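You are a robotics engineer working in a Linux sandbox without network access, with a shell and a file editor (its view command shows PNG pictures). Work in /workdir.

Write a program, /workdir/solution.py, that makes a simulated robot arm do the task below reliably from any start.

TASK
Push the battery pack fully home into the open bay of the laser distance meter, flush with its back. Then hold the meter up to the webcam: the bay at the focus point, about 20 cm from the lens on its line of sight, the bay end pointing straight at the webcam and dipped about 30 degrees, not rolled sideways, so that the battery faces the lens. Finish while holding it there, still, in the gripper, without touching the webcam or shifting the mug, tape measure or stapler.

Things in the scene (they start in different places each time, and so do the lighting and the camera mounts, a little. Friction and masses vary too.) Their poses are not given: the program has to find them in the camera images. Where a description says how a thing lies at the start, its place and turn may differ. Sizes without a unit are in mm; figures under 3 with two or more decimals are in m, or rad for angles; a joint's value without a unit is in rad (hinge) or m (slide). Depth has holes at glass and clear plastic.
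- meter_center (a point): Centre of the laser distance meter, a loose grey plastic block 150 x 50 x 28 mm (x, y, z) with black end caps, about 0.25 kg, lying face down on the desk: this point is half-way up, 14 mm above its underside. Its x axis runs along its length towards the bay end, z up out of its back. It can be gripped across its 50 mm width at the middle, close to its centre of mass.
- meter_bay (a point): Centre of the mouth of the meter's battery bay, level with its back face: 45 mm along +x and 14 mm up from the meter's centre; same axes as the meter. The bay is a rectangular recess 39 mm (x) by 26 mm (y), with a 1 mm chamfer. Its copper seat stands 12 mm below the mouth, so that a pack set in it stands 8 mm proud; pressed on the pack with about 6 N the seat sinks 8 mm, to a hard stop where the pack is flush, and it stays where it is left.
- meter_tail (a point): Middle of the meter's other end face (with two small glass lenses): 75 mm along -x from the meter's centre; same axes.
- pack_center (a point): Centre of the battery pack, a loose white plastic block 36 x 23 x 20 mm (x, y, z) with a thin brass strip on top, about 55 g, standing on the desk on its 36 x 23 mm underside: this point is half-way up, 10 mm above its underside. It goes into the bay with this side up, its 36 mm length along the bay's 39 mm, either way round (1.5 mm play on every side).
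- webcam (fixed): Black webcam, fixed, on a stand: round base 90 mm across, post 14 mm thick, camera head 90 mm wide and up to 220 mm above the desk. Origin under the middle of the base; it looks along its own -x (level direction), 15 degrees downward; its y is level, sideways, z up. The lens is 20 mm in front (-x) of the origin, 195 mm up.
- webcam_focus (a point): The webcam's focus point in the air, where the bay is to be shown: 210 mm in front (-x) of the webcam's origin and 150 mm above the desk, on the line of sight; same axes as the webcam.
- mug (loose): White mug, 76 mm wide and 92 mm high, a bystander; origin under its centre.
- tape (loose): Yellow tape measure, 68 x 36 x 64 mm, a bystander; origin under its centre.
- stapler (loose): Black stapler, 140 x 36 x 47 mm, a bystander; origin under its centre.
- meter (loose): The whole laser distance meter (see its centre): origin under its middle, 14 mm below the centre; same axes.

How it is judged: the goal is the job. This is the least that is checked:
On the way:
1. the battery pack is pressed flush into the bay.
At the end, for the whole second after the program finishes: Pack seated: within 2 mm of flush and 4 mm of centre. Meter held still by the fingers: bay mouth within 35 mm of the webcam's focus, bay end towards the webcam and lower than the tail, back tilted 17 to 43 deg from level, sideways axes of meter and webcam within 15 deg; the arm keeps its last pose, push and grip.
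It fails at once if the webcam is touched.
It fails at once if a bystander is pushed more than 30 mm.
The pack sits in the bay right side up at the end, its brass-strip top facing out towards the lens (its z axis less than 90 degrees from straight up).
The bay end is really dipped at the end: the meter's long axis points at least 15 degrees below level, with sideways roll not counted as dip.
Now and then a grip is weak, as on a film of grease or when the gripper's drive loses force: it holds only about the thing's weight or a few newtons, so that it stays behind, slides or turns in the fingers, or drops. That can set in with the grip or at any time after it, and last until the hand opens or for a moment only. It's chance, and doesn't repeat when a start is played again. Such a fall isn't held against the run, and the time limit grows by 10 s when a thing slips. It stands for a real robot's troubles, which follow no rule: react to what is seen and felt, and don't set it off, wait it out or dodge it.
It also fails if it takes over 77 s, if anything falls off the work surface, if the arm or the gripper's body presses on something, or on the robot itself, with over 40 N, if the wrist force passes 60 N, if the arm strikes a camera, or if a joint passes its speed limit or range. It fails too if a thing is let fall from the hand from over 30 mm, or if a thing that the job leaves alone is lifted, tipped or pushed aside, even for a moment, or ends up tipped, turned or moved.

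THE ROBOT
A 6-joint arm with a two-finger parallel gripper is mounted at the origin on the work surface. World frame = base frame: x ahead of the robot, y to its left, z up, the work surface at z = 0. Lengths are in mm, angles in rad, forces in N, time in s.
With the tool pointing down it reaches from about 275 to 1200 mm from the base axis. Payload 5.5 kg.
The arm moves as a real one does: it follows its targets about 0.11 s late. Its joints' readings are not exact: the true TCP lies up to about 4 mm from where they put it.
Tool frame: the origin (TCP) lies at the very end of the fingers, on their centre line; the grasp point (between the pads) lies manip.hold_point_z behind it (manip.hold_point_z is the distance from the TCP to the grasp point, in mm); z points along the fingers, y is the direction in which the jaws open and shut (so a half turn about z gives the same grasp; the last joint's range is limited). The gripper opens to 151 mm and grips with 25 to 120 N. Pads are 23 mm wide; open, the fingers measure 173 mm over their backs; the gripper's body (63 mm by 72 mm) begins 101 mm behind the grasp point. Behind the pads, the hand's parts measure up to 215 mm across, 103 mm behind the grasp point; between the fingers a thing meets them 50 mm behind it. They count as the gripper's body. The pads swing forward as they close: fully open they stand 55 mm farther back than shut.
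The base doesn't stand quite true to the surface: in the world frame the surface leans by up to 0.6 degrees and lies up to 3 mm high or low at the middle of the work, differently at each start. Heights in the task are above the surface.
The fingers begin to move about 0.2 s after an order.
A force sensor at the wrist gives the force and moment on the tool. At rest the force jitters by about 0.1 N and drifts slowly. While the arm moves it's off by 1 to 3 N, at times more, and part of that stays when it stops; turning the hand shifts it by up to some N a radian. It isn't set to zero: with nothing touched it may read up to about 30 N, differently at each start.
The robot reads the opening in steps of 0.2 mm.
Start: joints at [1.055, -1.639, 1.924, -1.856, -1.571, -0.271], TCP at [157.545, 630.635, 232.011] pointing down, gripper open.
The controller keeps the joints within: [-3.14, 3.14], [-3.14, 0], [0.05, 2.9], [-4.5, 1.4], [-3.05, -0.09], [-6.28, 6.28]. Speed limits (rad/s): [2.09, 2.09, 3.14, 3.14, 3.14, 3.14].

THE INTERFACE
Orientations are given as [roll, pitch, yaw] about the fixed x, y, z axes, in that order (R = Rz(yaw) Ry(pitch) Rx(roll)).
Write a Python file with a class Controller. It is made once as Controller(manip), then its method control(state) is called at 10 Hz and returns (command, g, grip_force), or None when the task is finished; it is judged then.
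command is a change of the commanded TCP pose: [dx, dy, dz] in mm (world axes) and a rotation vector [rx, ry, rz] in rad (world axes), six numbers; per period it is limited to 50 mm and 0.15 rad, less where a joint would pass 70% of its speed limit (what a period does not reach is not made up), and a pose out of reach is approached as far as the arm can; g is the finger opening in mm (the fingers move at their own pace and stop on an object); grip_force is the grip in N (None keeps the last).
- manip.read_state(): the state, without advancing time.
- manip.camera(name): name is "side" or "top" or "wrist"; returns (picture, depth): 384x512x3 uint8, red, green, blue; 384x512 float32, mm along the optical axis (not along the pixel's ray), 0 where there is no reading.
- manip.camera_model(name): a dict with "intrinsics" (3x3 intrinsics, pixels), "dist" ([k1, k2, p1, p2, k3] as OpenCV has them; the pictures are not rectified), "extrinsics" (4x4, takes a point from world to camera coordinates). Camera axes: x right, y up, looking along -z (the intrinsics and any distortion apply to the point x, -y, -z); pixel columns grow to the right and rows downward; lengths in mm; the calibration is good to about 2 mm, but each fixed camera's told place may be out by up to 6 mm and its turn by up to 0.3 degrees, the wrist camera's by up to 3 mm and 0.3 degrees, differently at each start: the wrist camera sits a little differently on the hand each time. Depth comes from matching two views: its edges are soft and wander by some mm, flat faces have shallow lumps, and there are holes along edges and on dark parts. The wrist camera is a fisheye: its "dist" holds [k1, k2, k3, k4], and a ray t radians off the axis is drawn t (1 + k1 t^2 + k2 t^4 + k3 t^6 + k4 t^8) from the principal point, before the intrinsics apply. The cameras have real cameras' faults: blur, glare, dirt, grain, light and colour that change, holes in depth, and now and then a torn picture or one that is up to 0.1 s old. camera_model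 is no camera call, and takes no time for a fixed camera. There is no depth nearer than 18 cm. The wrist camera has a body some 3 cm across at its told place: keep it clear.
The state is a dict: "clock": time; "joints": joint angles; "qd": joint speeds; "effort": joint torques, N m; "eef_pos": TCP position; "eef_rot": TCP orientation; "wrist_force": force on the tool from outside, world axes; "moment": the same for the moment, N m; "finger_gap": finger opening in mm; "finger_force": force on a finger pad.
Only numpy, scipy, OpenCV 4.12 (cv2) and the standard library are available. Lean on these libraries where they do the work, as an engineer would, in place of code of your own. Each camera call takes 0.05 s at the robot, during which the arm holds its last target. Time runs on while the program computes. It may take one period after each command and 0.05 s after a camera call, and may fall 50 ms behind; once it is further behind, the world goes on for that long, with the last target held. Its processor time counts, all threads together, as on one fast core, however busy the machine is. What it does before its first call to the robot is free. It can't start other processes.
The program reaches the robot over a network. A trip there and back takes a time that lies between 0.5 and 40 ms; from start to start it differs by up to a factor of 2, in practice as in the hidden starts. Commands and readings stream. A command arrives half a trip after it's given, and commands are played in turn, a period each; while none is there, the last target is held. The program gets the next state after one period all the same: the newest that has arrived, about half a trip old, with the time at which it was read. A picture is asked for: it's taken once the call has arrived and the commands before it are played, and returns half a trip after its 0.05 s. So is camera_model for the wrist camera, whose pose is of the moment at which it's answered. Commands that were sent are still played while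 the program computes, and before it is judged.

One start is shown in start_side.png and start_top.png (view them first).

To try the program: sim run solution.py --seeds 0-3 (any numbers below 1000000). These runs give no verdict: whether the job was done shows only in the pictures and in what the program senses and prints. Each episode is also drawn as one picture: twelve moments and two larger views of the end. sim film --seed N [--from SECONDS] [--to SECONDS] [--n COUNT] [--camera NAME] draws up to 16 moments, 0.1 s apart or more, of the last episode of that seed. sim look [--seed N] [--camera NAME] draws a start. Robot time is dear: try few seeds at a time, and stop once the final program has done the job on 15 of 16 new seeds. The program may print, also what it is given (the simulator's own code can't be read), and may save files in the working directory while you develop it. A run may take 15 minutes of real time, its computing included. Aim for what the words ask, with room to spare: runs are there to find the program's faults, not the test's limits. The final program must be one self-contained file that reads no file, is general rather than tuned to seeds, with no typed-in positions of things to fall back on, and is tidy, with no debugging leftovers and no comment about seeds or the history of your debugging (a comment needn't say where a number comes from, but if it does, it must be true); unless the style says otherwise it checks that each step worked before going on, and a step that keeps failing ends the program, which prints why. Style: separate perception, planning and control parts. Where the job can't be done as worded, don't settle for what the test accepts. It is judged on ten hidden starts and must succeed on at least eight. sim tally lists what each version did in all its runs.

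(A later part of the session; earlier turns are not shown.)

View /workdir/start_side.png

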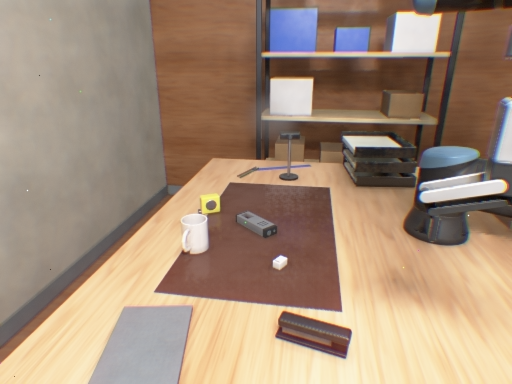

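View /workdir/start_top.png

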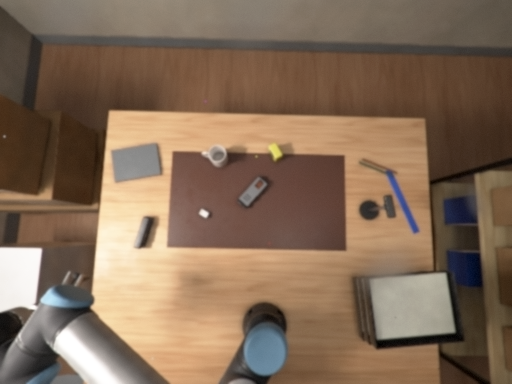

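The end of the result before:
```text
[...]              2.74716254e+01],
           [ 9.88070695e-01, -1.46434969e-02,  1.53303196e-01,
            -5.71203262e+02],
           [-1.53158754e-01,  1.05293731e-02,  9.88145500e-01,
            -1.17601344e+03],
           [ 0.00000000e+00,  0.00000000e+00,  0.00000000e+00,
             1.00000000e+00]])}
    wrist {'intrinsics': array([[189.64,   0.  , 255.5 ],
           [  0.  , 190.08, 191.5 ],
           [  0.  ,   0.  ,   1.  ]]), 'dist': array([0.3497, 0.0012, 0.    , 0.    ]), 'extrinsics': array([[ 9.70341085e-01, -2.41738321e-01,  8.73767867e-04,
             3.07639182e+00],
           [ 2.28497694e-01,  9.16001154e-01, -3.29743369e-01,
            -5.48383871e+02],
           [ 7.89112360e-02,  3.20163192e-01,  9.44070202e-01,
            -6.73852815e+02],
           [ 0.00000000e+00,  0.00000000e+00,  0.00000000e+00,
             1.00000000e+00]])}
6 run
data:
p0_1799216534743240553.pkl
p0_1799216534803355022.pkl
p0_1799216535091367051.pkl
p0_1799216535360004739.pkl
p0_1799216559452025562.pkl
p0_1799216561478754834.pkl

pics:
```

```bash
cd /workdir; cat > dev/v0.py <<'E'
import pickle,glob,cv2,numpy as np
fs=sorted(glob.glob('data/p0_*'))
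D=[pickle.load(open(f,'rb')) for f in fs]
for c in ('top','side','wrist'):
    ims=[d[c][0][0][...,::-1] for d in D]
    cv2.imwrite(f'pics/{c}.png',np.vstack([np.hstack(ims[:3]),np.hstack(ims[3:])]))
def cloud(d,c,k=0):
    m=d[c+'_m'];dep=d[c][k][1]
    u,v=np.meshgrid(np.arange(512.),np.arange(384.));p=np.stack([u,v],-1).reshape(-1,1,2)
    n=(cv2.fisheye.undistortPoints(p,m['intrinsics'],m['dist']) if c=='wrist' else cv2.undistortPoints(p,m['intrinsics'],m['dist'])).reshape(384,512,2)
    P=np.stack([n[...,0]*dep,-n[...,1]*dep,-dep],-1)
    T=np.linalg.inv(m['extrinsics'])
    return P@T[:3,:3].T+T[:3,3],dep>0
out=[]
for c in ('top','side','wrist'):
    row=[]
    for d in D[:2]:
        P,ok=cloud(d,c)
        im=cv2.applyColorMap(np.clip((P[...,2]+20)*255/120,0,255).astype(np.uint8),cv2.COLORMAP_TURBO);im[~ok]=0
        row.append(im)
    out.append(np.hstack(row))
    print(c,np.linalg.inv(D[0][c+'_m']['extrinsics']).round(3))
cv2.imwrite('pics/h.png',np.vstack(out))
E
python3 dev/v0.py
```

View /workdir/pics/top.png

View /workdir/pics/side.png

View /workdir/pics/wrist.png

View /workdir/pics/h.png

```text
top [[-7.000000e-03  9.870000e-01 -1.570000e-01  3.922500e+02]
 [-1.000000e+00 -8.000000e-03 -3.000000e-03  1.290300e+01]
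 [-4.000000e-03  1.570000e-01  9.880000e-01  1.240696e+03]
 [ 0.000000e+00  0.000000e+00  0.000000e+00  1.000000e+00]]
side [[-9.860000e-01  7.500000e-02 -1.500000e-01  4.020430e+02]
 [-1.670000e-01 -3.460000e-01  9.230000e-01  1.078701e+03]
 [ 1.800000e-02  9.350000e-01  3.540000e-01  5.158040e+02]
 [ 0.000000e+00  0.000000e+00  0.000000e+00  1.000000e+00]]
wrist [[ 9.70000e-01  2.28000e-01  7.90000e-02  1.75495e+02]
 [-2.42000e-01  9.16000e-01  3.20000e-01  7.18804e+02]
 [ 1.00000e-03 -3.30000e-01  9.44000e-01  4.55340e+02]
 [ 0.00000e+00  0.00000e+00  0.00000e+00  1.00000e+00]]
```

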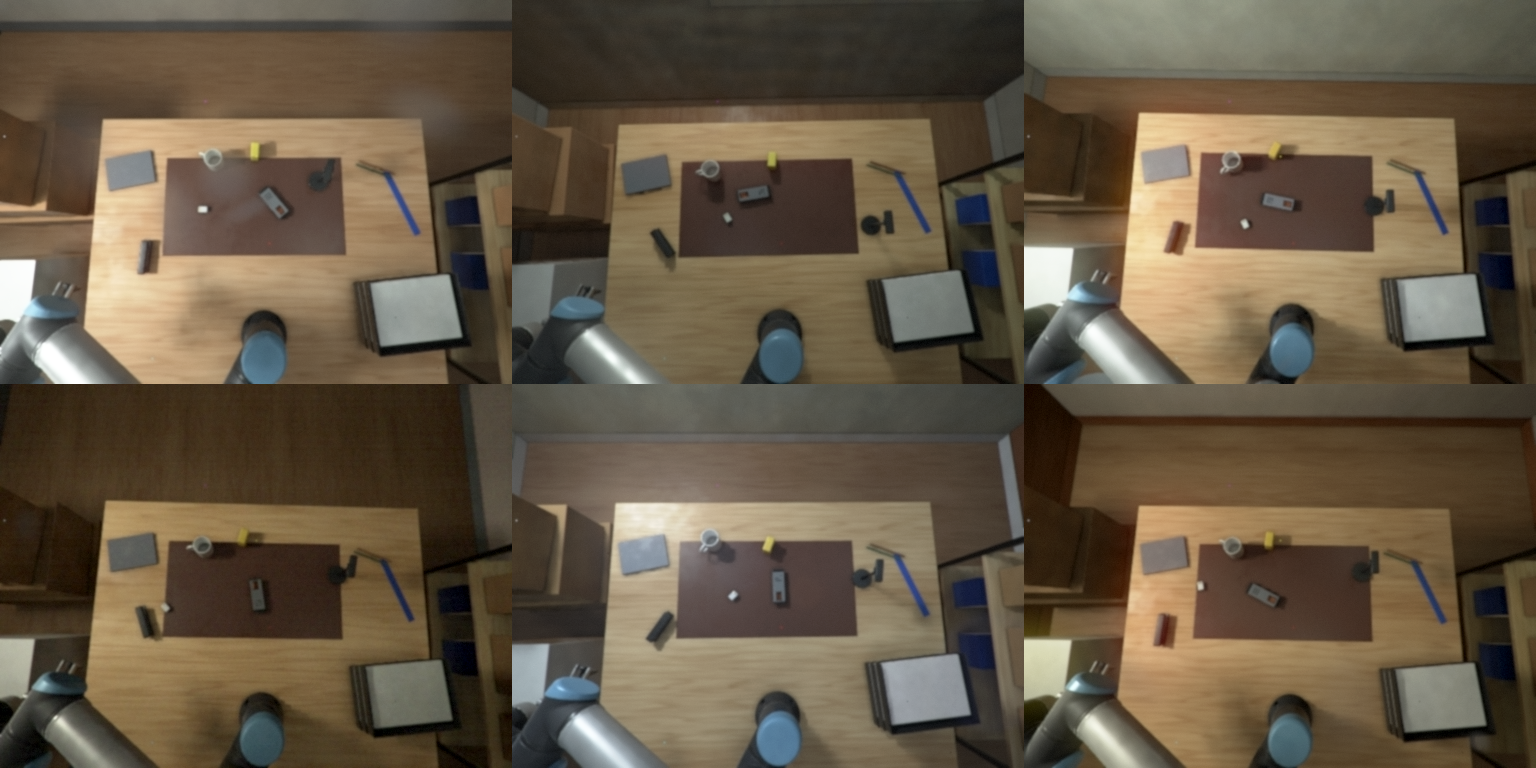

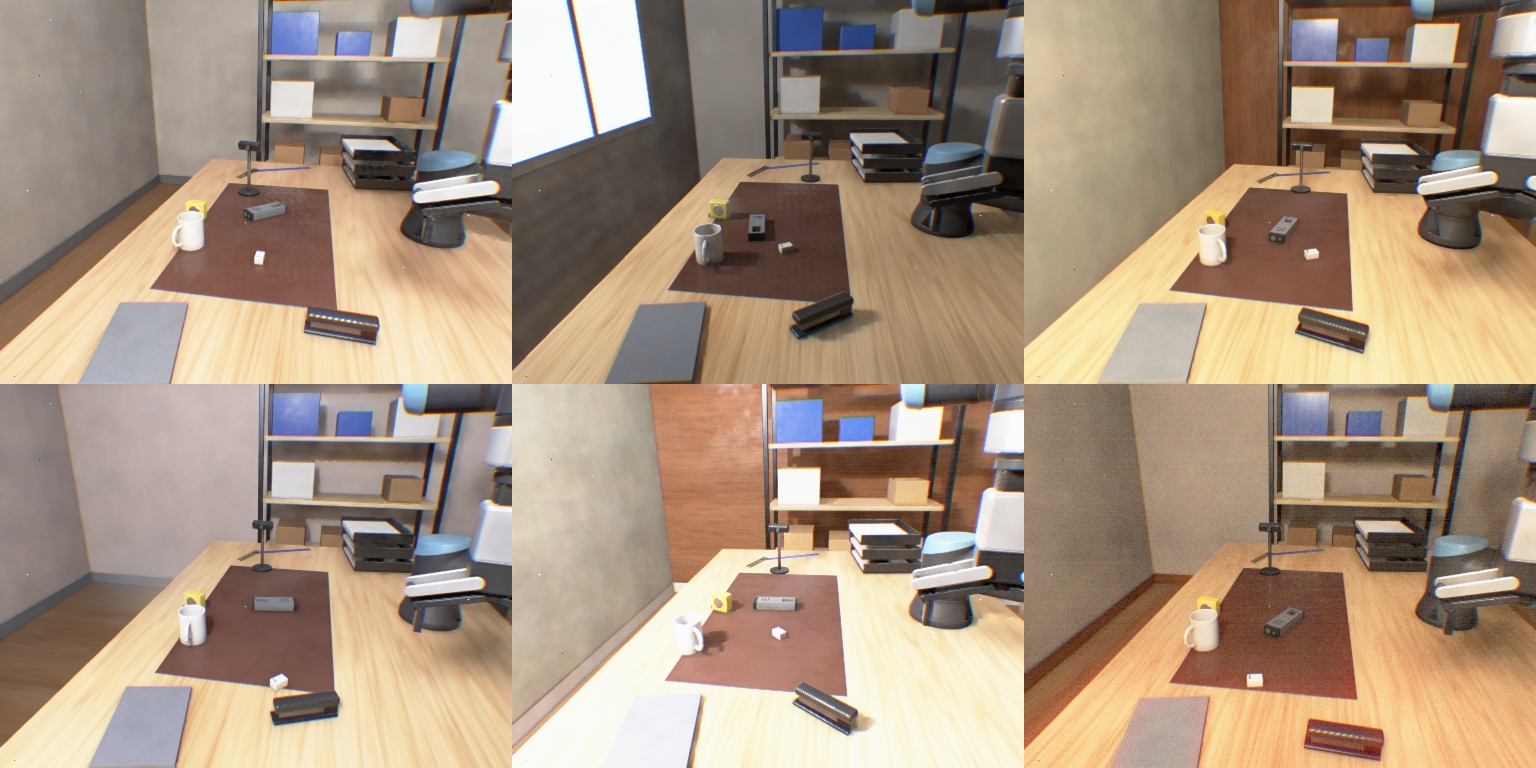

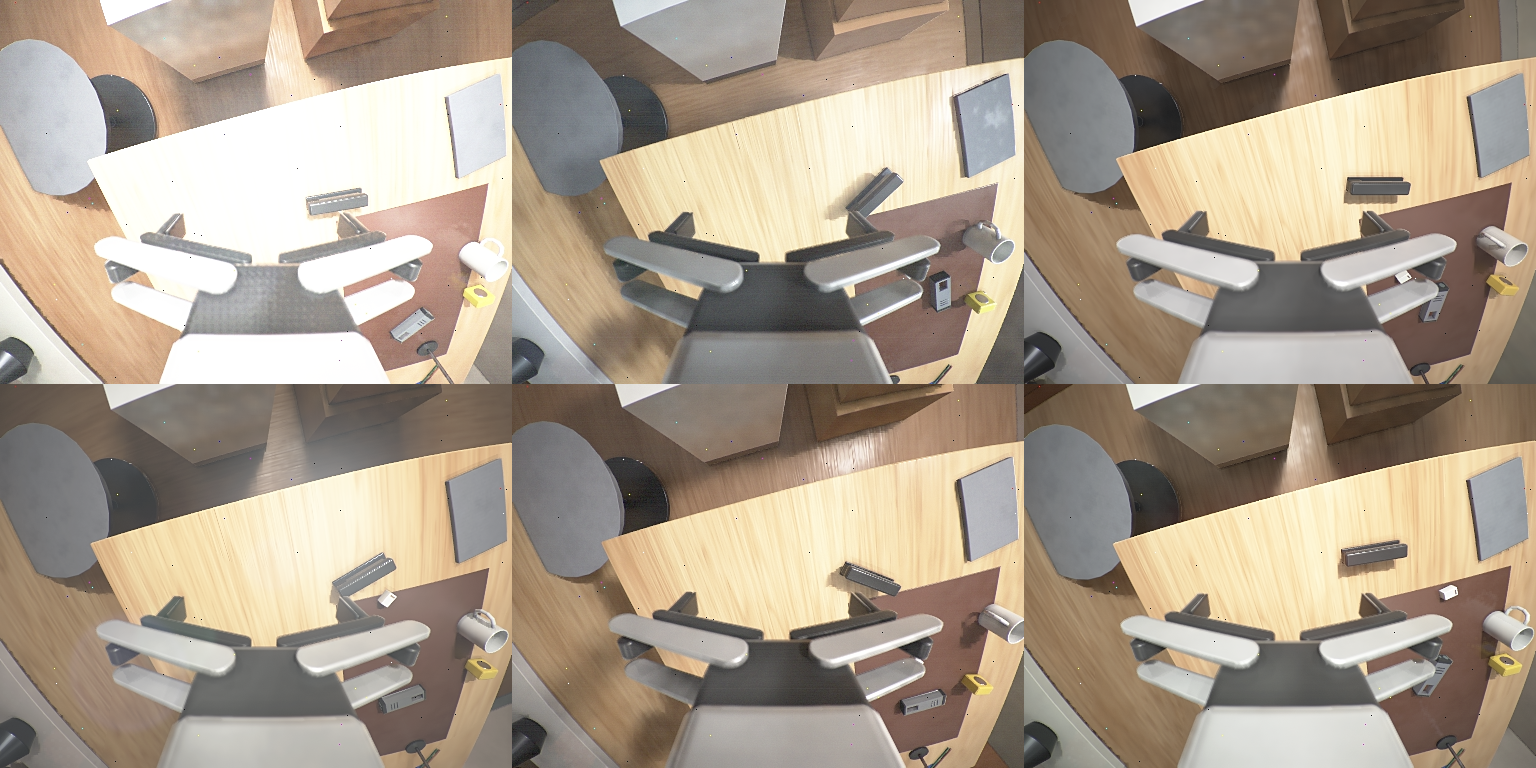

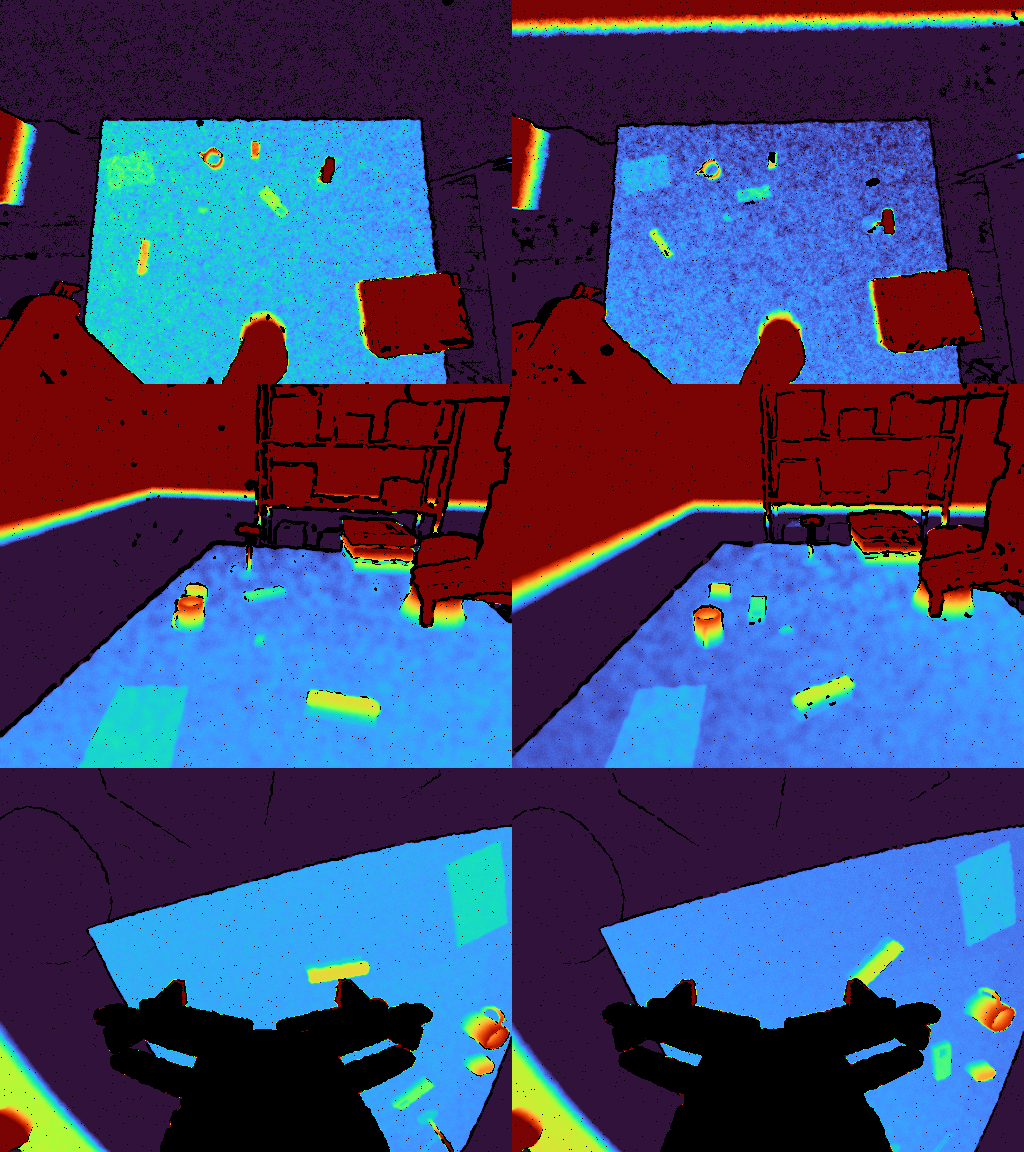

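```bash
cd /workdir; cat > dev/fk.py <<'E'
import numpy as np,pickle,glob,cv2
from scipy.spatial.transform import Rotation as Rot
np.set_printoptions(precision=3,suppress=True)
def fk(q,d,a):
    al=[np.pi/2,0,0,np.pi/2,-np.pi/2,0];T=np.diag([-1.,-1,1,1])
    for i in range(6):
        c,s,ca,sa=np.cos(q[i]),np.sin(q[i]),np.cos(al[i]),np.sin(al[i])
        T=T@np.array([[c,-s*ca,s*sa,a[i]*c],[s,c*ca,-c*sa,a[i]*s],[0,sa,ca,d[i]],[0,0,0,1]])
    return T
D=[pickle.load(open(f,'rb')) for f in sorted(glob.glob('data/p0_*'))]
st=D[0]['st']
print(fk(st['joints'],[180.7,0,0,174.15,119.85,116.55],[0,-612.7,-571.55,0,0,0]))
print(fk(st['joints'],[162.5,0,0,133.3,99.7,99.6],[0,-425,-392.2,0,0,0]))
T=np.eye(4);T[:3,:3]=Rot.from_euler('xyz',st['eef_rot']).as_matrix();T[:3,3]=st['eef_pos'];print(T)
print(np.linalg.inv(T)@np.linalg.inv(D[0]['wrist_m']['extrinsics']))
ims=[]
for d in D:
    im=np.mean([x[0] for x in d['top']],0).astype(np.uint8)[130:260,130:410,::-1]
    ims.append(cv2.resize(im,None,fx=3,fy=3,interpolation=cv2.INTER_CUBIC))
cv2.imwrite('pics/t.png',np.vstack([np.hstack(ims[i:i+2]) for i in (0,2,4)]))
E
python3 dev/fk.py
```

View /workdir/pics/t.png

```text
[[  0.97   -0.242  -0.    157.615]
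 [ -0.242  -0.97   -0.    631.036]
 [ -0.      0.     -1.    514.446]
 [  0.      0.      0.      1.   ]]
[[  0.97   -0.242  -0.    104.612]
 [ -0.242  -0.97   -0.    454.742]
 [ -0.      0.     -1.    376.446]
 [  0.      0.      0.      1.   ]]
[[  0.242   0.97   -0.    157.545]
 [  0.97   -0.242  -0.    630.606]
 [ -0.     -0.     -1.    231.988]
 [  0.      0.      0.      1.   ]]
[[   0.001    0.944    0.33    89.911]
 [   1.      -0.      -0.001   -3.959]
 [  -0.001    0.33    -0.944 -223.355]
 [   0.       0.       0.       1.   ]]
```

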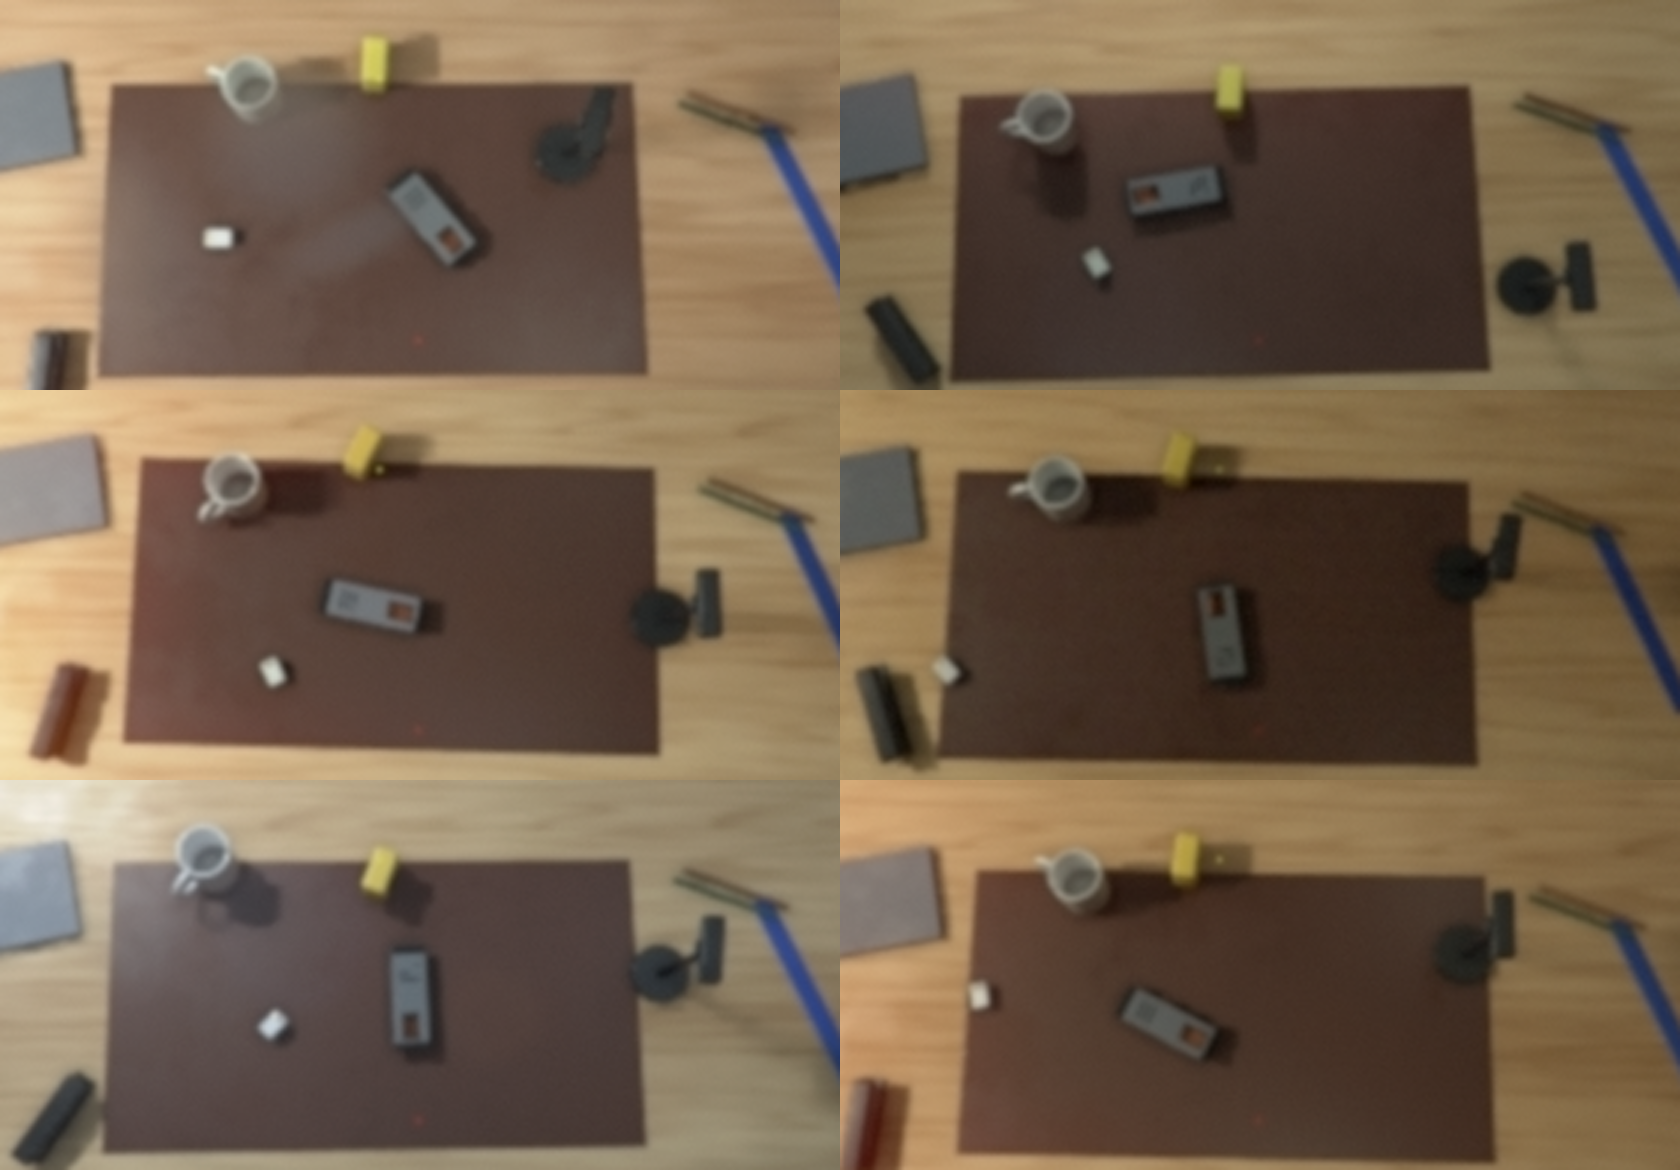

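```bash
cd /workdir; cat > dev/c0.py <<'E'
import pickle,glob,cv2,numpy as np
from scipy import ndimage as ndi
np.set_printoptions(precision=3,suppress=True)
D=[pickle.load(open(f,'rb')) for f in sorted(glob.glob('data/p0_*'))]
def cloud(m,dep,c):
    u,v=np.meshgrid(np.arange(512.),np.arange(384.));p=np.stack([u,v],-1).reshape(-1,1,2)
    n=(cv2.fisheye.undistortPoints(p,m['intrinsics'],m['dist']) if c=='wrist' else cv2.undistortPoints(p,m['intrinsics'],m['dist'])).reshape(384,512,2)
    P=np.stack([n[...,0]*dep,-n[...,1]*dep,-dep],-1)
    T=np.linalg.inv(m['extrinsics'])
    return P@T[:3,:3].T+T[:3,3],dep>0
ims=[]
for d in D:
  for c in ('wrist','side','top'):
    ds=np.array([x[1] for x in d[c]]);n=(ds>0).sum(0);dep=ds.sum(0)/np.maximum(n,1)
    P,ok=cloud(d[c+'_m'],dep,c)
    s=ok&(abs(P[...,2])<25)&(P[...,0]>100)&(P[...,0]<800)&(abs(P[...,1])<600)
    Q=P[s];A=np.c_[Q[:,:2],np.ones(len(Q))];k=np.ones(len(Q),bool)
    for t in (10,6,4):
        w=np.linalg.lstsq(A[k],Q[k,2],rcond=None)[0];k=abs(A@w-Q[:,2])<t
    print(c,w*[1000,1000,1],w@[500,0,1],np.std((A@w-Q[:,2])[k]), np.std((ds[0]-ds[1])[s&(n==3)]))
  H=P[...,2]-P[...,0]*w[0]-P[...,1]*w[1]-w[2]
  lab,n=ndi.label(ok&(H>9)&(P[...,0]>150)&(P[...,0]<900)&(abs(P[...,1])<700))
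  for i in range(1,n+1):
    m=lab==i
    if m.sum()<8: continue
    h=np.percentile(H[m],85);mm=m&(H>.6*h)
    r=cv2.minAreaRect(P[mm][:,:2].astype(np.float32))
    print('   ',m.sum(),round(h),np.round(r[0]),np.round(r[1]),round(r[2]),d['top'][0][0][mm].mean(0).round())
  im=cv2.applyColorMap(np.clip((H+10)*255/60,0,255).astype(np.uint8),cv2.COLORMAP_TURBO);im[~ok]=0
  ims.append(cv2.resize(im[130:260,130:410],None,fx=3,fy=3,interpolation=cv2.INTER_NEAREST))
cv2.imwrite('pics/t.png',np.vstack([np.hstack(ims[i:i+2]) for i in (0,2,4)]))
E
python3 dev/c0.py
```

View /workdir/pics/t.png

```text
wrist [-1.25   1.858  6.166] 5.540733148855385 0.8399350292490804 1.8482072
side [-3.755  7.599  2.354] 0.47644478644152977 1.5025778507078598 4.0934443
top [ 0.935  7.641 10.17 ] 10.637067916389267 1.9628948776012158 5.2374635
    189 62 [784.  33.] [36. 74.] 90 [196. 186.  97.]
    348 67 [748. 220.] [99. 77.] 35 [160. 156. 141.]
    797 13 [706. 595.] [156. 205.] 9 [137. 140. 142.]
    67 14 [740. 678.] [28. 80.] 58 [145. 144. 141.]
    345 213 [ 660. -253.] [ 40. 102.] 70 [57. 56. 52.]
    11 23 [ 729. -325.] [ 3. 29.] 86 [78. 64. 56.]
    12 11 [740. 646.] [17. 13.] 46 [139. 143. 145.]
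    12 12 [ 648. -211.] [ 9. 27.] 89 [56. 53. 50.]
    461 28 [554. -47.] [150.  53.] 40 [100. 102. 100.]
    48 19 [521. 266.] [21. 37.] 9 [204. 204. 196.]
    372 46 [323. 506.] [ 38. 140.] 85 [118. 108. 101.]
    2772 160 [ 202. -539.] [105. 322.] 1 [145. 150. 144.]
    7275 697 [215. 399.] [130. 305.] 0 [138. 143. 141.]
    192 566 [195. 609.] [71. 17.] 63 [87. 86. 76.]
wrist [-6.404 -4.933  5.989] 2.786731895127192 0.8678583867895049 2.064015
side [-8.885 -1.527  3.589] -0.8533645677802717 1.5439017260959644 4.353825
top [-8.318  4.674 -0.538] -4.696742907258532 1.9901478742364722 5.511313
    173 63 [742.  24.] [32. 75.] 84 [153. 146.  76.]
    1093 14 [698. 606.] [150. 212.] 13 [84. 87. 87.]
    355 67 [697. 304.] [90. 93.] 52 [106. 101.  92.]
    448 28 [592. 112.] [ 58. 150.] 11 [72. 73. 72.]
    273 214 [ 448. -425.] [87. 65.] 10 [48. 45. 37.]
    48 20 [488. 232.] [33. 25.] 44 [125. 130. 121.]
    136 55 [ 445. -425.] [15. 34.] 22 [45. 43. 35.]
    348 47 [380. 517.] [139.  35.] 37 [41. 40. 35.]
    2460 161 [ 197. -538.] [104. 327.] 2 [112. 118. 112.]
    52 365 [236. 632.] [43. 23.] 51 [67. 70. 68.]
    6656 698 [209. 470.] [118. 392.] 0 [90. 98. 97.]
wrist [10.635 -1.621 -5.977] -0.659331996704438 0.8491985880808505 2.1596007
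side [12.474 -2.094 -3.444] 2.792830033846219 1.5689324460127216 4.4598904
top [11.548 -0.172 -4.647] 1.1276126376440452 1.9799960297315533 5.4469395
    188 63 [769.  85.] [43. 68.] 58 [183. 158.  84.]
    1161 14 [701. 592.] [156. 208.] 11 [161. 153. 149.]
    371 64 [705. 280.] [95. 87.] 0 [144. 132. 120.]
    446 213 [ 529. -381.] [64. 99.] 79 [68. 63. 54.]
    424 29 [532.  70.] [150.  55.] 77 [101.  99.  99.]
    348 45 [365. 531.] [ 40. 142.] 77 [136.  98.  78.]
    42 17 [430. 213.] [41. 21.] 39 [185. 185. 174.]
    39 374 [245. 620.] [54. 18.] 63 [124. 121. 113.]
    2504 161 [ 199. -541.] [101. 318.] 1 [143. 148. 143.]
    6973 706 [213. 466.] [423. 126.] 90 [120. 123. 117.]
wrist [7.783 3.042 1.638] 5.529333228901671 0.8552434670818464 1.7315525
side [  8.976   8.926 -12.275] -7.787012013421388 1.523043536078645 4.3128
top [ 6.416  7.799 -3.014] 0.19360888801365617 1.9906174348700085 5.4919224
    191 64 [781.  93.] [37. 71.] 74 [138. 119.  53.]
    846 14 [710. 604.] [153. 209.] 13 [93. 93. 88.]
    365 68 [734. 282.] [107.  80.] 65 [107. 102.  88.]
    425 214 [ 629. -350.] [ 47. 112.] 77 [42. 36. 25.]
    21 13 [686. 501.] [26. 19.] 46 [86. 84. 78.]
    10 12 [659. 553.] [11. 19.] 80 [89. 90. 85.]
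    420 28 [517.  26.] [150.  51.] 9 [63. 61. 54.]
    38 17 [459. 433.] [30. 22.] 47 [156. 150. 132.]
    359 47 [389. 519.] [141.  36.] 23 [64. 59. 47.]
    2583 161 [ 202. -540.] [110. 321.] 1 [103. 103.  89.]
    7235 704 [214. 478.] [129. 445.] 0 [73. 74. 66.]
wrist [3.635 4.957 0.513] 2.330325648270418 0.8580222097766482 1.9956579
side [ 3.593 11.298 -2.635] -0.8378558093172628 1.544043347737188 4.412528
top [ 2.378  9.478 -3.574] -2.38567126542729 1.977653152095358 5.40875
    354 66 [753. 296.] [88. 95.] 13 [148. 151. 152.]
    182 60 [727.  28.] [32. 73.] 67 [175. 163.  98.]
    823 13 [704. 594.] [151. 202.] 8 [144. 155. 167.]
    9 11 [ 716. -448.] [10. 14.] 42 [96. 92. 74.]
    438 213 [ 585. -407.] [ 55. 113.] 68 [68. 68. 64.]
    447 28 [546. -16.] [ 54. 158.] 89 [88. 93. 97.]
    46 21 [505. 193.] [22. 31.] 45 [181. 189. 194.]
    361 47 [372. 509.] [ 35. 141.] 54 [66. 66. 65.]
    2464 161 [ 200. -540.] [101. 322.] 1 [139. 144. 147.]
    44 361 [244. 625.] [36. 19.] 52 [ 93.  97. 100.]
    7121 699 [213. 473.] [424. 126.] 90 [104. 115. 122.]
wrist [-3.874 -6.496  6.489] 4.551452830047915 0.8364113179800854 1.753906
side [-6.927  0.658  2.528] -0.9355598959720863 1.5297041389444062 4.040384
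top [-6.45  -1.785  7.272] 4.047329973447002 1.9946748187662287 5.4844365
    170 63 [766. 103.] [35. 73.] 79 [156. 134.  61.]
    941 14 [698. 596.] [151. 205.] 11 [128. 117. 110.]
    328 66 [733. 270.] [103.  73.] 34 [117. 109.  93.]
    368 213 [ 640. -328.] [ 50. 103.] 86 [53. 48. 37.]
    9 22 [ 681. -403.] [30.  2.] 2 [122. 101.  72.]
    13 11 [639. 588.] [15. 25.] 67 [132. 119. 111.]
    55 22 [553. 415.] [36. 26.] 15 [180. 169. 153.]
    426 27 [515. 128.] [152.  54.] 64 [83. 79. 73.]
    346 47 [354. 576.] [ 35. 140.] 86 [119.  86.  72.]
    40 359 [251. 637.] [57. 19.] 67 [101.  93.  79.]
    2464 160 [ 199. -539.] [ 99. 322.] 0 [123. 123. 111.]
    6712 693 [212. 466.] [412. 125.] 90 [102. 101.  87.]
```

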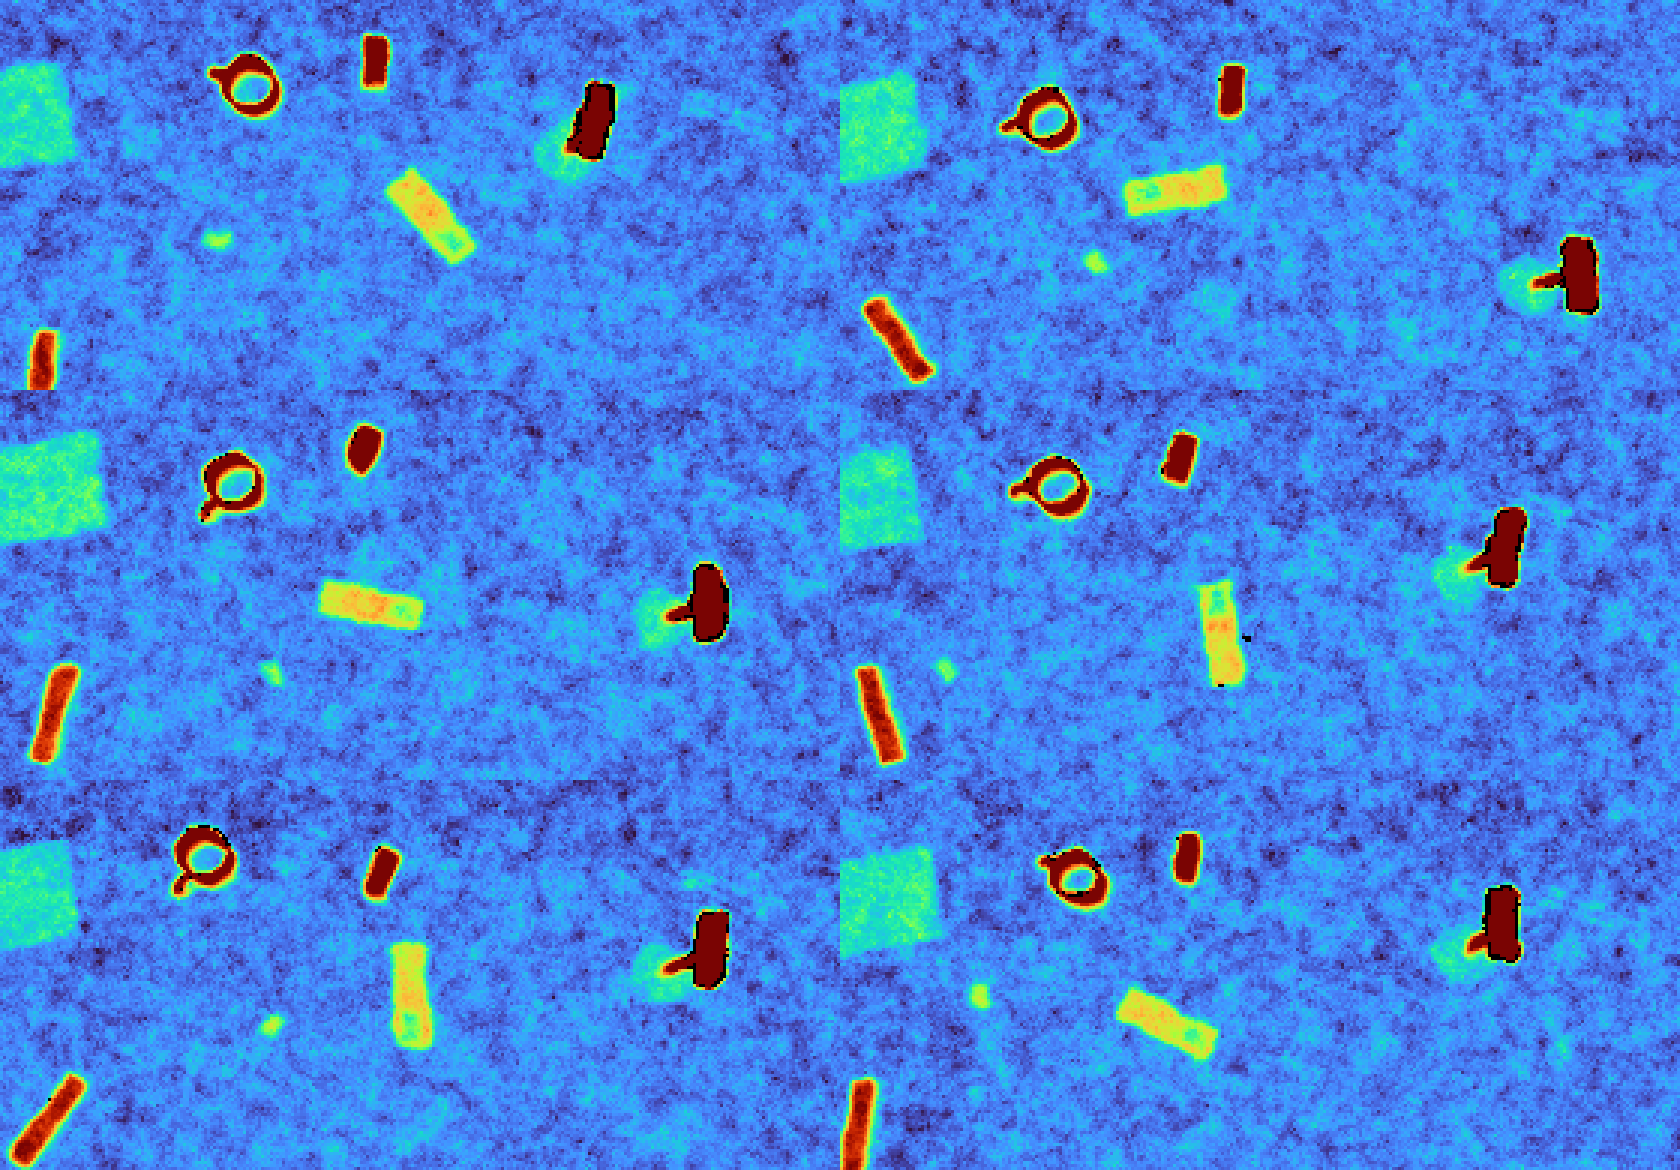

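```bash
cd /workdir; cat > dev/probe1.py <<'E'
import numpy as np, pickle, time, cv2
from scipy import ndimage as ndi
from scipy.spatial.transform import Rotation as Rot
np.set_printoptions(precision=2,suppress=True,linewidth=200)
def cloud(m,dep,c):
    u,v=np.meshgrid(np.arange(512.),np.arange(384.));p=np.stack([u,v],-1).reshape(-1,1,2)
    n=(cv2.fisheye.undistortPoints(p,m['intrinsics'],m['dist']) if c=='wrist' else cv2.undistortPoints(p,m['intrinsics'],m['dist'])).reshape(384,512,2)
    P=np.stack([n[...,0]*dep,-n[...,1]*dep,-dep],-1)
    T=np.linalg.inv(m['extrinsics'])
    return P@T[:3,:3].T+T[:3,3],dep>0
def down(y): return Rot.from_euler('xyz',[np.pi,0,y])
def near(a,ref,per): return a+per*np.round((ref-a)/per)
class Controller:
    def __init__(s, manip):
        s.m=manip; s.g=None; s.log={'st':[],'shots':{}}; s.gap=151; s.f=40
    def control(s, st):
        s.st=st; s.log['st'].append(dict(st,cmd=getattr(s,'p',None)))
        if s.g is None:
            s.p=st['eef_pos'].copy(); s.R=Rot.from_euler('xyz',st['eef_rot']); s.yaw=st['eef_rot'][2]; s.g=s.run()
        try: return next(s.g),s.gap,s.f
        except StopIteration:
            pickle.dump(s.log,open('/workdir/data/p1_%d.pkl'%time.time_ns(),'wb')); return None
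    def step(s,p,R):
        c=np.r_[p-s.p,(R*s.R.inv()).as_rotvec()]; s.p=np.array(p,float); s.R=R; return c
    def wait(s,n):
        for _ in range(n): yield np.zeros(6)
    def move(s,p,yaw=None,v=300):
        p=np.array(p,float);p0=s.p.copy();y0=s.yaw;yaw=y0 if yaw is None else yaw
        n=int(np.ceil(max(np.linalg.norm(p-p0)/v,abs(yaw-y0)/1.0)*15))+3
        for i in range(1,n+1):
            t=i/n;t=t*t*(3-2*t); yield s.step(p0+(p-p0)*t,down(y0+(yaw-y0)*t))
        s.yaw=yaw
    def shot(s,name,c='wrist',n=3):
        s.log['shots'][name]=dict(c=c,fr=[s.m.camera(c) for _ in range(n)],m=s.m.camera_model(c),st=s.m.read_state())
        print(name,'t %.1f'%s.st['clock'],s.st['eef_pos']-s.p,s.st['finger_gap'],s.st['finger_force'])
        return s.log['shots'][name]
    def touch(s,lim=10,v=.5):
        yield from s.wait(4); f0=s.st['wrist_force'].copy(); tr=[]
        for i in range(80):
            f=s.st['wrist_force']-f0; tr.append((s.p[2],s.st['eef_pos'][2],f[2]))
            if f[2]>lim: break
            yield s.step(s.p-[0,0,v],s.R)
        for i in range(4):
            yield from s.wait(1); tr.append((s.p[2],s.st['eef_pos'][2],(s.st['wrist_force']-f0)[2]))
        print('touch gap',s.st['finger_gap'],' '.join('%.2f/%.2f/%.1f'%t for t in tr[-10:]))
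    def run(s):
        d=s.shot('top','top');ds=np.array([x[1] for x in d['fr']]);dep=ds.sum(0)/np.maximum((ds>0).sum(0),1)
        P,ok=cloud(d['m'],dep,'top')
        k=ok&(abs(P[...,2])<25)&(P[...,0]>100)&(P[...,0]<800)&(abs(P[...,1])<600)
        Q=P[k];A=np.c_[Q[:,:2],np.ones(len(Q))];k=np.ones(len(Q),bool)
        for t in (10,6,4):
            w=np.linalg.lstsq(A[k],Q[k,2],rcond=None)[0];k=abs(A@w-Q[:,2])<t
        H=P[...,2]-P[...,0]*w[0]-P[...,1]*w[1]-w[2]
        lab,n=ndi.label(ok&(H>9)&(P[...,0]>300)&(P[...,0]<900)&(abs(P[...,1])<700)); o={}
        for i in range(1,n+1):
            m=lab==i
            if m.sum()<25: continue
            h=np.percentile(H[m],85);mm=m&(H>(.6*h if h<150 else 185));
            if mm.sum()<5: continue
            X=P[mm][:,:2];c=X.mean(0);e,V=np.linalg.eigh(np.cov(X.T));a=np.arctan2(V[1,1],V[0,1])
            if 15<h<25 and m.sum()<80 and d['fr'][0][0][mm].mean()>100:o['pack']=c,a
            if 24<h<33 and 300<m.sum()<600:
                ax=V[:,1];t=(X-c)@ax;im=d['fr'][0][0][mm].astype(float);r=im[:,0]-im[:,2]
                if r[(t>30)&(t<60)].mean()<r[(t<-30)&(t>-60)].mean(): a+=np.pi
                o['meter']=c,a
            if 190<h<235:o['cam']=c,a
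        print(o); s.log['o']=o
        c,a=o['pack'];a=near(a,0,np.pi);ax=np.array([np.cos(a),np.sin(a)])
        s.gap=50
        yield from s.move([*(c-30*ax),200],a,400); yield from s.move([*(c-30*ax),60]); yield from s.wait(3)
        d=s.shot('pack60')
        P,ok=cloud(d['m'],d['fr'][1][1],'wrist');r=np.linalg.norm(P[...,:2]-c,axis=-1)
        z0=np.median(P[ok&(r<70)&(r>35)&(P[...,2]<15)][:,2]);X=P[ok&(r<35)&(P[...,2]>z0+16)&(P[...,2]<z0+26)][:,:2]
        c=X.mean(0);e,V=np.linalg.eigh(np.cov(X.T));a=near(np.arctan2(V[1,1],V[0,1]),a,np.pi);print('pack',c,a,z0);ax=np.array([np.cos(a),np.sin(a)])
        yield from s.move([*c,35],a); yield from s.wait(3); s.shot('pack35')
        yield from s.move([*c,z0+9]); yield from s.wait(3); s.shot('packopen')
        s.gap=0; yield from s.wait(10); s.shot('packgrip')
        yield from s.move([*c,60]); yield from s.wait(3); s.shot('packlift')
        mc,ma=o['meter'];mx=np.array([np.cos(ma),np.sin(ma)]);b=mc+45*mx;ya=near(ma,s.yaw,np.pi);tx=np.array([np.cos(ya),np.sin(ya)])
        yield from s.move([*(b-45*tx),60],ya); yield from s.wait(3); s.shot('bay45')
        yield from s.move([*(b),52],ya); yield from s.wait(3); s.shot('bay0')
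        yield from s.move([*c,60],a); yield from s.move([*c,z0+10]); s.gap=50; yield from s.wait(8)
        yield from s.move([*c,60])
        s.gap=0
        e=c+[-70,0]
        yield from s.move([*e,60]); yield from s.move([*e,z0+8]); s.shot('shut')
        for g,z in ((0,8),(23,6),(50,3),(70,-1)):
            s.gap=g; yield from s.wait(4); yield from s.move([*e,z0+z]); yield from s.touch(8,.5); yield from s.move([*e,z0+12])
        s.gap=80
        yield from s.move([*e,120]); ya=near(ma,s.yaw,2*np.pi)
        yield from s.move([*(mc-20*mx),100],ya); yield from s.wait(3); s.shot('meter')
        wc,wa=o['cam'];wa=near(wa+np.pi/2,-np.pi/2,np.pi);wx=np.array([np.cos(wa),np.sin(wa)])
        yield from s.move([*(wc-230*wx),200],wa); yield from s.wait(3); s.shot('cam')
        yield from s.move([*(wc-130*wx),260],wa); yield from s.wait(3); s.shot('cam2')
E
sim run dev/probe1.py --seeds 0-3; ls data pics
```

```text
seed 0: ran (45.45 s, 0.12 s of it while the program computed)
  peaks (forces smoothed over 0.04 s; joint_speed as a share of its limit): {'wrist_N': 49.69, 'joint_speed': 0.23}
  printed:
    top t 0.0 [0. 0. 0.] 150.809 0.0
    {'cam': (array([ 649.43, -244.1 ]), np.float64(2.9028906262113536)), 'meter': (array([555.86, -43.2 ]), np.float64(-2.448471145327302)), 'pack': (array([523.01, 266.69]), np.float64(1.7865880290843006))}
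    pack60 t 6.0 [-0.08  0.01 -0.02] 49.951 0.0
    pack [520.53 261.99] -1.5782675332048104 6.032672158657448
    pack35 t 7.4 [-0.04  0.04 -0.  ] 49.951 0.0
    packopen t 8.4 [-0.02  0.    0.02] 49.951 0.0
    packgrip t 9.7 [0.54 0.1  0.52] 20.076 40.353296399116516
    packlift t 10.9 [0.07 0.04 0.03] 19.837 40.30624330043793
    bay45 t 13.4 [-0.06  0.06 -0.04] 19.837 40.30568540096283
    bay0 t 14.7 [-0.    0.08  0.02] 19.837 40.306450724601746
    shut t 20.3 [-0.09  0.01  7.87] -0.0 0.0
    touch gap 0.0 5.03/5.80/0.0 4.53/5.29/0.1 4.03/4.82/0.1 3.53/4.27/0.0 3.03/3.80/-0.3 2.53/3.47/14.5 2.53/3.34/32.9 2.53/3.32/35.9 2.53/3.36/35.7 2.53/3.35/35.7
    touch gap 23.183000000000003 4.03/4.81/0.1 3.53/4.30/-0.3 3.03/3.80/-0.1 2.53/3.30/-0.1 2.03/2.78/-0.1 1.53/2.53/18.8 1.53/2.46/36.2 1.53/2.47/39.1 1.53/2.48/38.6 1.53/2.44/38.7
    touch gap 50.19 1.03/1.80/-0.0 0.53/1.30/0.0 0.03/0.79/0.1 -0.47/0.30/0.1 -0.97/-0.20/-0.1 -1.47/-0.66/9.5 -1.47/-0.77/27.5 -1.47/-0.78/31.0 -1.47/-0.79/30.7 -1.47/-0.77/30.8
    touch gap 70.027 -3.47/-2.69/0.1 -3.97/-3.22/0.2 -4.47/-3.72/0.1 -4.97/-4.22/0.2 -5.47/-4.66/1.2 -5.97/-4.87/24.5 -5.97/-4.99/42.1 -5.97/-4.97/45.7 -5.97/-4.97/45.2 -5.97/-4.97/45.3
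    meter t 40.4 [0.02 0.05 0.04] 80.065 0.0
    cam t 42.3 [-0.    0.02 -0.  ] 80.065 0.0
    cam2 t 43.8 [0.04 0.04 0.03] 80.065 0.0
seed 1: stopped at 28.85 s: the force at the wrist passed 60 N (28.85 s, 0.07 s of it while the program computed)
  peaks (forces smoothed over 0.04 s; joint_speed as a share of its limit): {'wrist_N': 60.38, 'joint_speed': 0.33}
  printed:
    top t 0.0 [0. 0. 0.] 150.809 0.0
    {'meter': (array([593.35, 108.72]), np.float64(1.7049287290844488)), 'cam': (array([ 443.97, -408.23]), np.float64(-3.1406563424795197)), 'pack': (array([487.26, 231.29]), np.float64(-2.4727523566227543))}
    pack60 t 3.9 [-0.04  0.    0.01] 49.951 0.0
    pack [491.45 219.88] 0.5340453960363734 0.584557408172202
    pack35 t 5.1 [-0.03  0.01  0.01] 49.951 0.0
    packopen t 6.2 [-0.03 -0.01  0.01] 49.951 0.0
    packgrip t 7.5 [0.54 0.06 0.45] 20.076 40.81234931945801
    packlift t 8.7 [ 0.03  0.   -0.01] 20.076 40.22227942943573
    bay45 t 11.3 [-0.06  0.03 -0.06] 20.076 40.213531851768494
    bay0 t 12.5 [-0.06 -0.05 -0.04] 20.076 40.21674156188965
    shut t 18.2 [ 0.01 -0.02  8.13] 0.0 0.0
    touch gap 0.0 2.08/2.81/-0.2 1.58/2.31/-0.1 1.08/1.81/-0.1 0.58/1.31/-0.1 0.08/0.78/-0.0 -0.42/0.41/16.4 -0.42/0.31/37.8 -0.42/0.29/40.9 -0.42/0.31/40.6 -0.42/0.30/40.6
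    touch gap 22.944 1.08/1.77/-0.3 0.58/1.30/0.0 0.08/0.78/-0.3 -0.42/0.33/-0.1 -0.92/-0.20/-0.3 -1.42/-0.49/21.8 -1.42/-0.61/43.0 -1.42/-0.64/45.9 -1.42/-0.62/45.5 -1.42/-0.63/45.3
seed 2: ran (45.25 s, 0.06 s of it while the program computed)
  peaks (forces smoothed over 0.04 s; joint_speed as a share of its limit): {'wrist_N': 46.74, 'joint_speed': 0.27}
  printed:
    top t 0.0 [0. 0. 0.] 150.809 0.0
    {'cam': (array([ 617.29, -338.7 ]), np.float64(2.9248853928761256)), 'meter': (array([512.03,  25.4 ]), np.float64(0.17508557414414838)), 'pack': (array([455.09, 429.91]), np.float64(-2.5554649972387153))}
    pack60 t 3.3 [-0.01 -0.02  0.04] 49.951 0.0
    pack [452.87 425.64] 0.7388169082113829 3.424298391455892
    pack35 t 4.5 [-0.01 -0.02 -0.  ] 49.951 0.0
    packopen t 5.5 [0.01 0.01 0.03] 49.951 0.0
    packgrip t 6.8 [0.5  0.25 0.51] 20.076 40.955323576927185
    packlift t 8.0 [ 0.04  0.01 -0.01] 20.076 40.23814380168915
    bay45 t 11.0 [-0.02  0.01 -0.03] 20.076 40.23422062397003
    bay0 t 12.2 [-0.09  0.03 -0.05] 20.076 40.239046812057495
    shut t 18.1 [-0.04 -0.06  7.64] 0.0 0.0
    touch gap 0.0 2.92/3.66/0.1 2.42/3.16/-0.2 1.92/2.67/-0.2 1.42/2.15/-0.2 0.92/1.65/-0.3 0.42/1.26/16.8 0.42/1.24/32.6 0.42/1.21/34.1 0.42/1.24/34.1 0.42/1.21/33.8
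    touch gap 22.944 1.92/2.64/-0.0 1.42/2.13/-0.5 0.92/1.67/-0.2 0.42/1.15/0.3 -0.08/0.64/0.2 -0.58/0.42/20.2 -0.58/0.31/36.4 -0.58/0.28/37.8 -0.58/0.29/37.5 -0.58/0.29/37.5
    touch gap 49.951 -1.08/-0.36/0.1 -1.58/-0.87/-0.2 -2.08/-1.31/-0.1 -2.58/-1.82/0.1 -3.08/-2.35/0.0 -3.58/-2.83/9.3 -3.58/-2.97/26.4 -3.58/-2.92/27.9 -3.58/-2.90/27.8 -3.58/-2.91/27.6
    touch gap 70.027 -5.58/-4.82/-0.2 -6.08/-5.32/-0.3 -6.58/-5.81/-0.1 -7.08/-6.33/0.2 -7.58/-6.86/2.5 -8.08/-7.01/23.1 -8.08/-7.16/39.9 -8.08/-7.15/41.3 -8.08/-7.16/41.1 -8.08/-7.12/41.0
    meter t 38.3 [0.02 0.03 0.  ] 80.065 0.0
    cam t 42.2 [ 0.03 -0.    0.04] 80.065 0.0
    cam2 t 43.7 [ 0.04  0.01 -0.02] 80.065 0.0
seed 3: stopped at 25.30 s: the force at the wrist passed 60 N (25.3 s, 0.12 s of it while the program computed)
  peaks (forces smoothed over 0.04 s; joint_speed as a share of its limit): {'wrist_N': 60.38, 'joint_speed': 0.37}
  printed:
    top t 0.0 [0. 0. 0.] 150.809 0.0
    {'cam': (array([ 522.51, -362.16]), np.float64(3.103988884391898)), 'meter': (array([532.81,  71.94]), np.float64(4.526112528375734)), 'pack': (array([427.61, 212.91]), np.float64(-2.78101694300724))}
    pack60 t 3.8 [-0.02 -0.02  0.  ] 49.951 0.0
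    pack [433.   213.56] 0.43353807276050516 -2.2198448445901136
    pack35 t 5.0 [-0.03 -0.01 -0.01] 49.951 0.0
    packopen t 6.1 [-0.06 -0.02 -0.04] 49.951 0.0
    packgrip t 7.4 [0.58 0.04 0.46] 20.076 40.277767181396484
    packlift t 8.6 [0.1  0.   0.02] 20.076 40.24866163730621
    bay45 t 11.0 [-0.04 -0.   -0.04] 20.076 40.25287628173828
    bay0 t 12.1 [-0.06  0.01 -0.07] 20.076 40.251266956329346
    shut t 17.5 [ 0.09 -0.03  8.61] 0.0 0.0
    touch gap 0.0 -2.72/-2.01/0.2 -3.22/-2.51/-0.1 -3.72/-3.02/-0.3 -4.22/-3.53/-0.2 -4.72/-3.99/-0.2 -5.22/-4.37/22.0 -5.22/-4.47/45.9 -5.22/-4.46/49.9 -5.22/-4.45/49.5 -5.22/-4.45/49.7
seed 0 drawn, picture: /workdir/pics/film_10_0.png
seed 1 drawn, picture: /workdir/pics/film_10_1.png
seed 2 drawn, picture: /workdir/pics/film_10_2.png
seed 3 drawn, picture: /workdir/pics/film_10_3.png
4 run
data:
p0_1799216534743240553.pkl
p0_1799216534803355022.pkl
p0_1799216535091367051.pkl
p0_1799216535360004739.pkl
p0_1799216559452025562.pkl
p0_1799216561478754834.pkl
p1_1799216838165150373.pkl
p1_1799216842468406599.pkl

pics:
film_10_0.png
film_10_1.png
film_10_2.png
film_10_3.png
h.png
side.png
t.png
top.png
wrist.png
```

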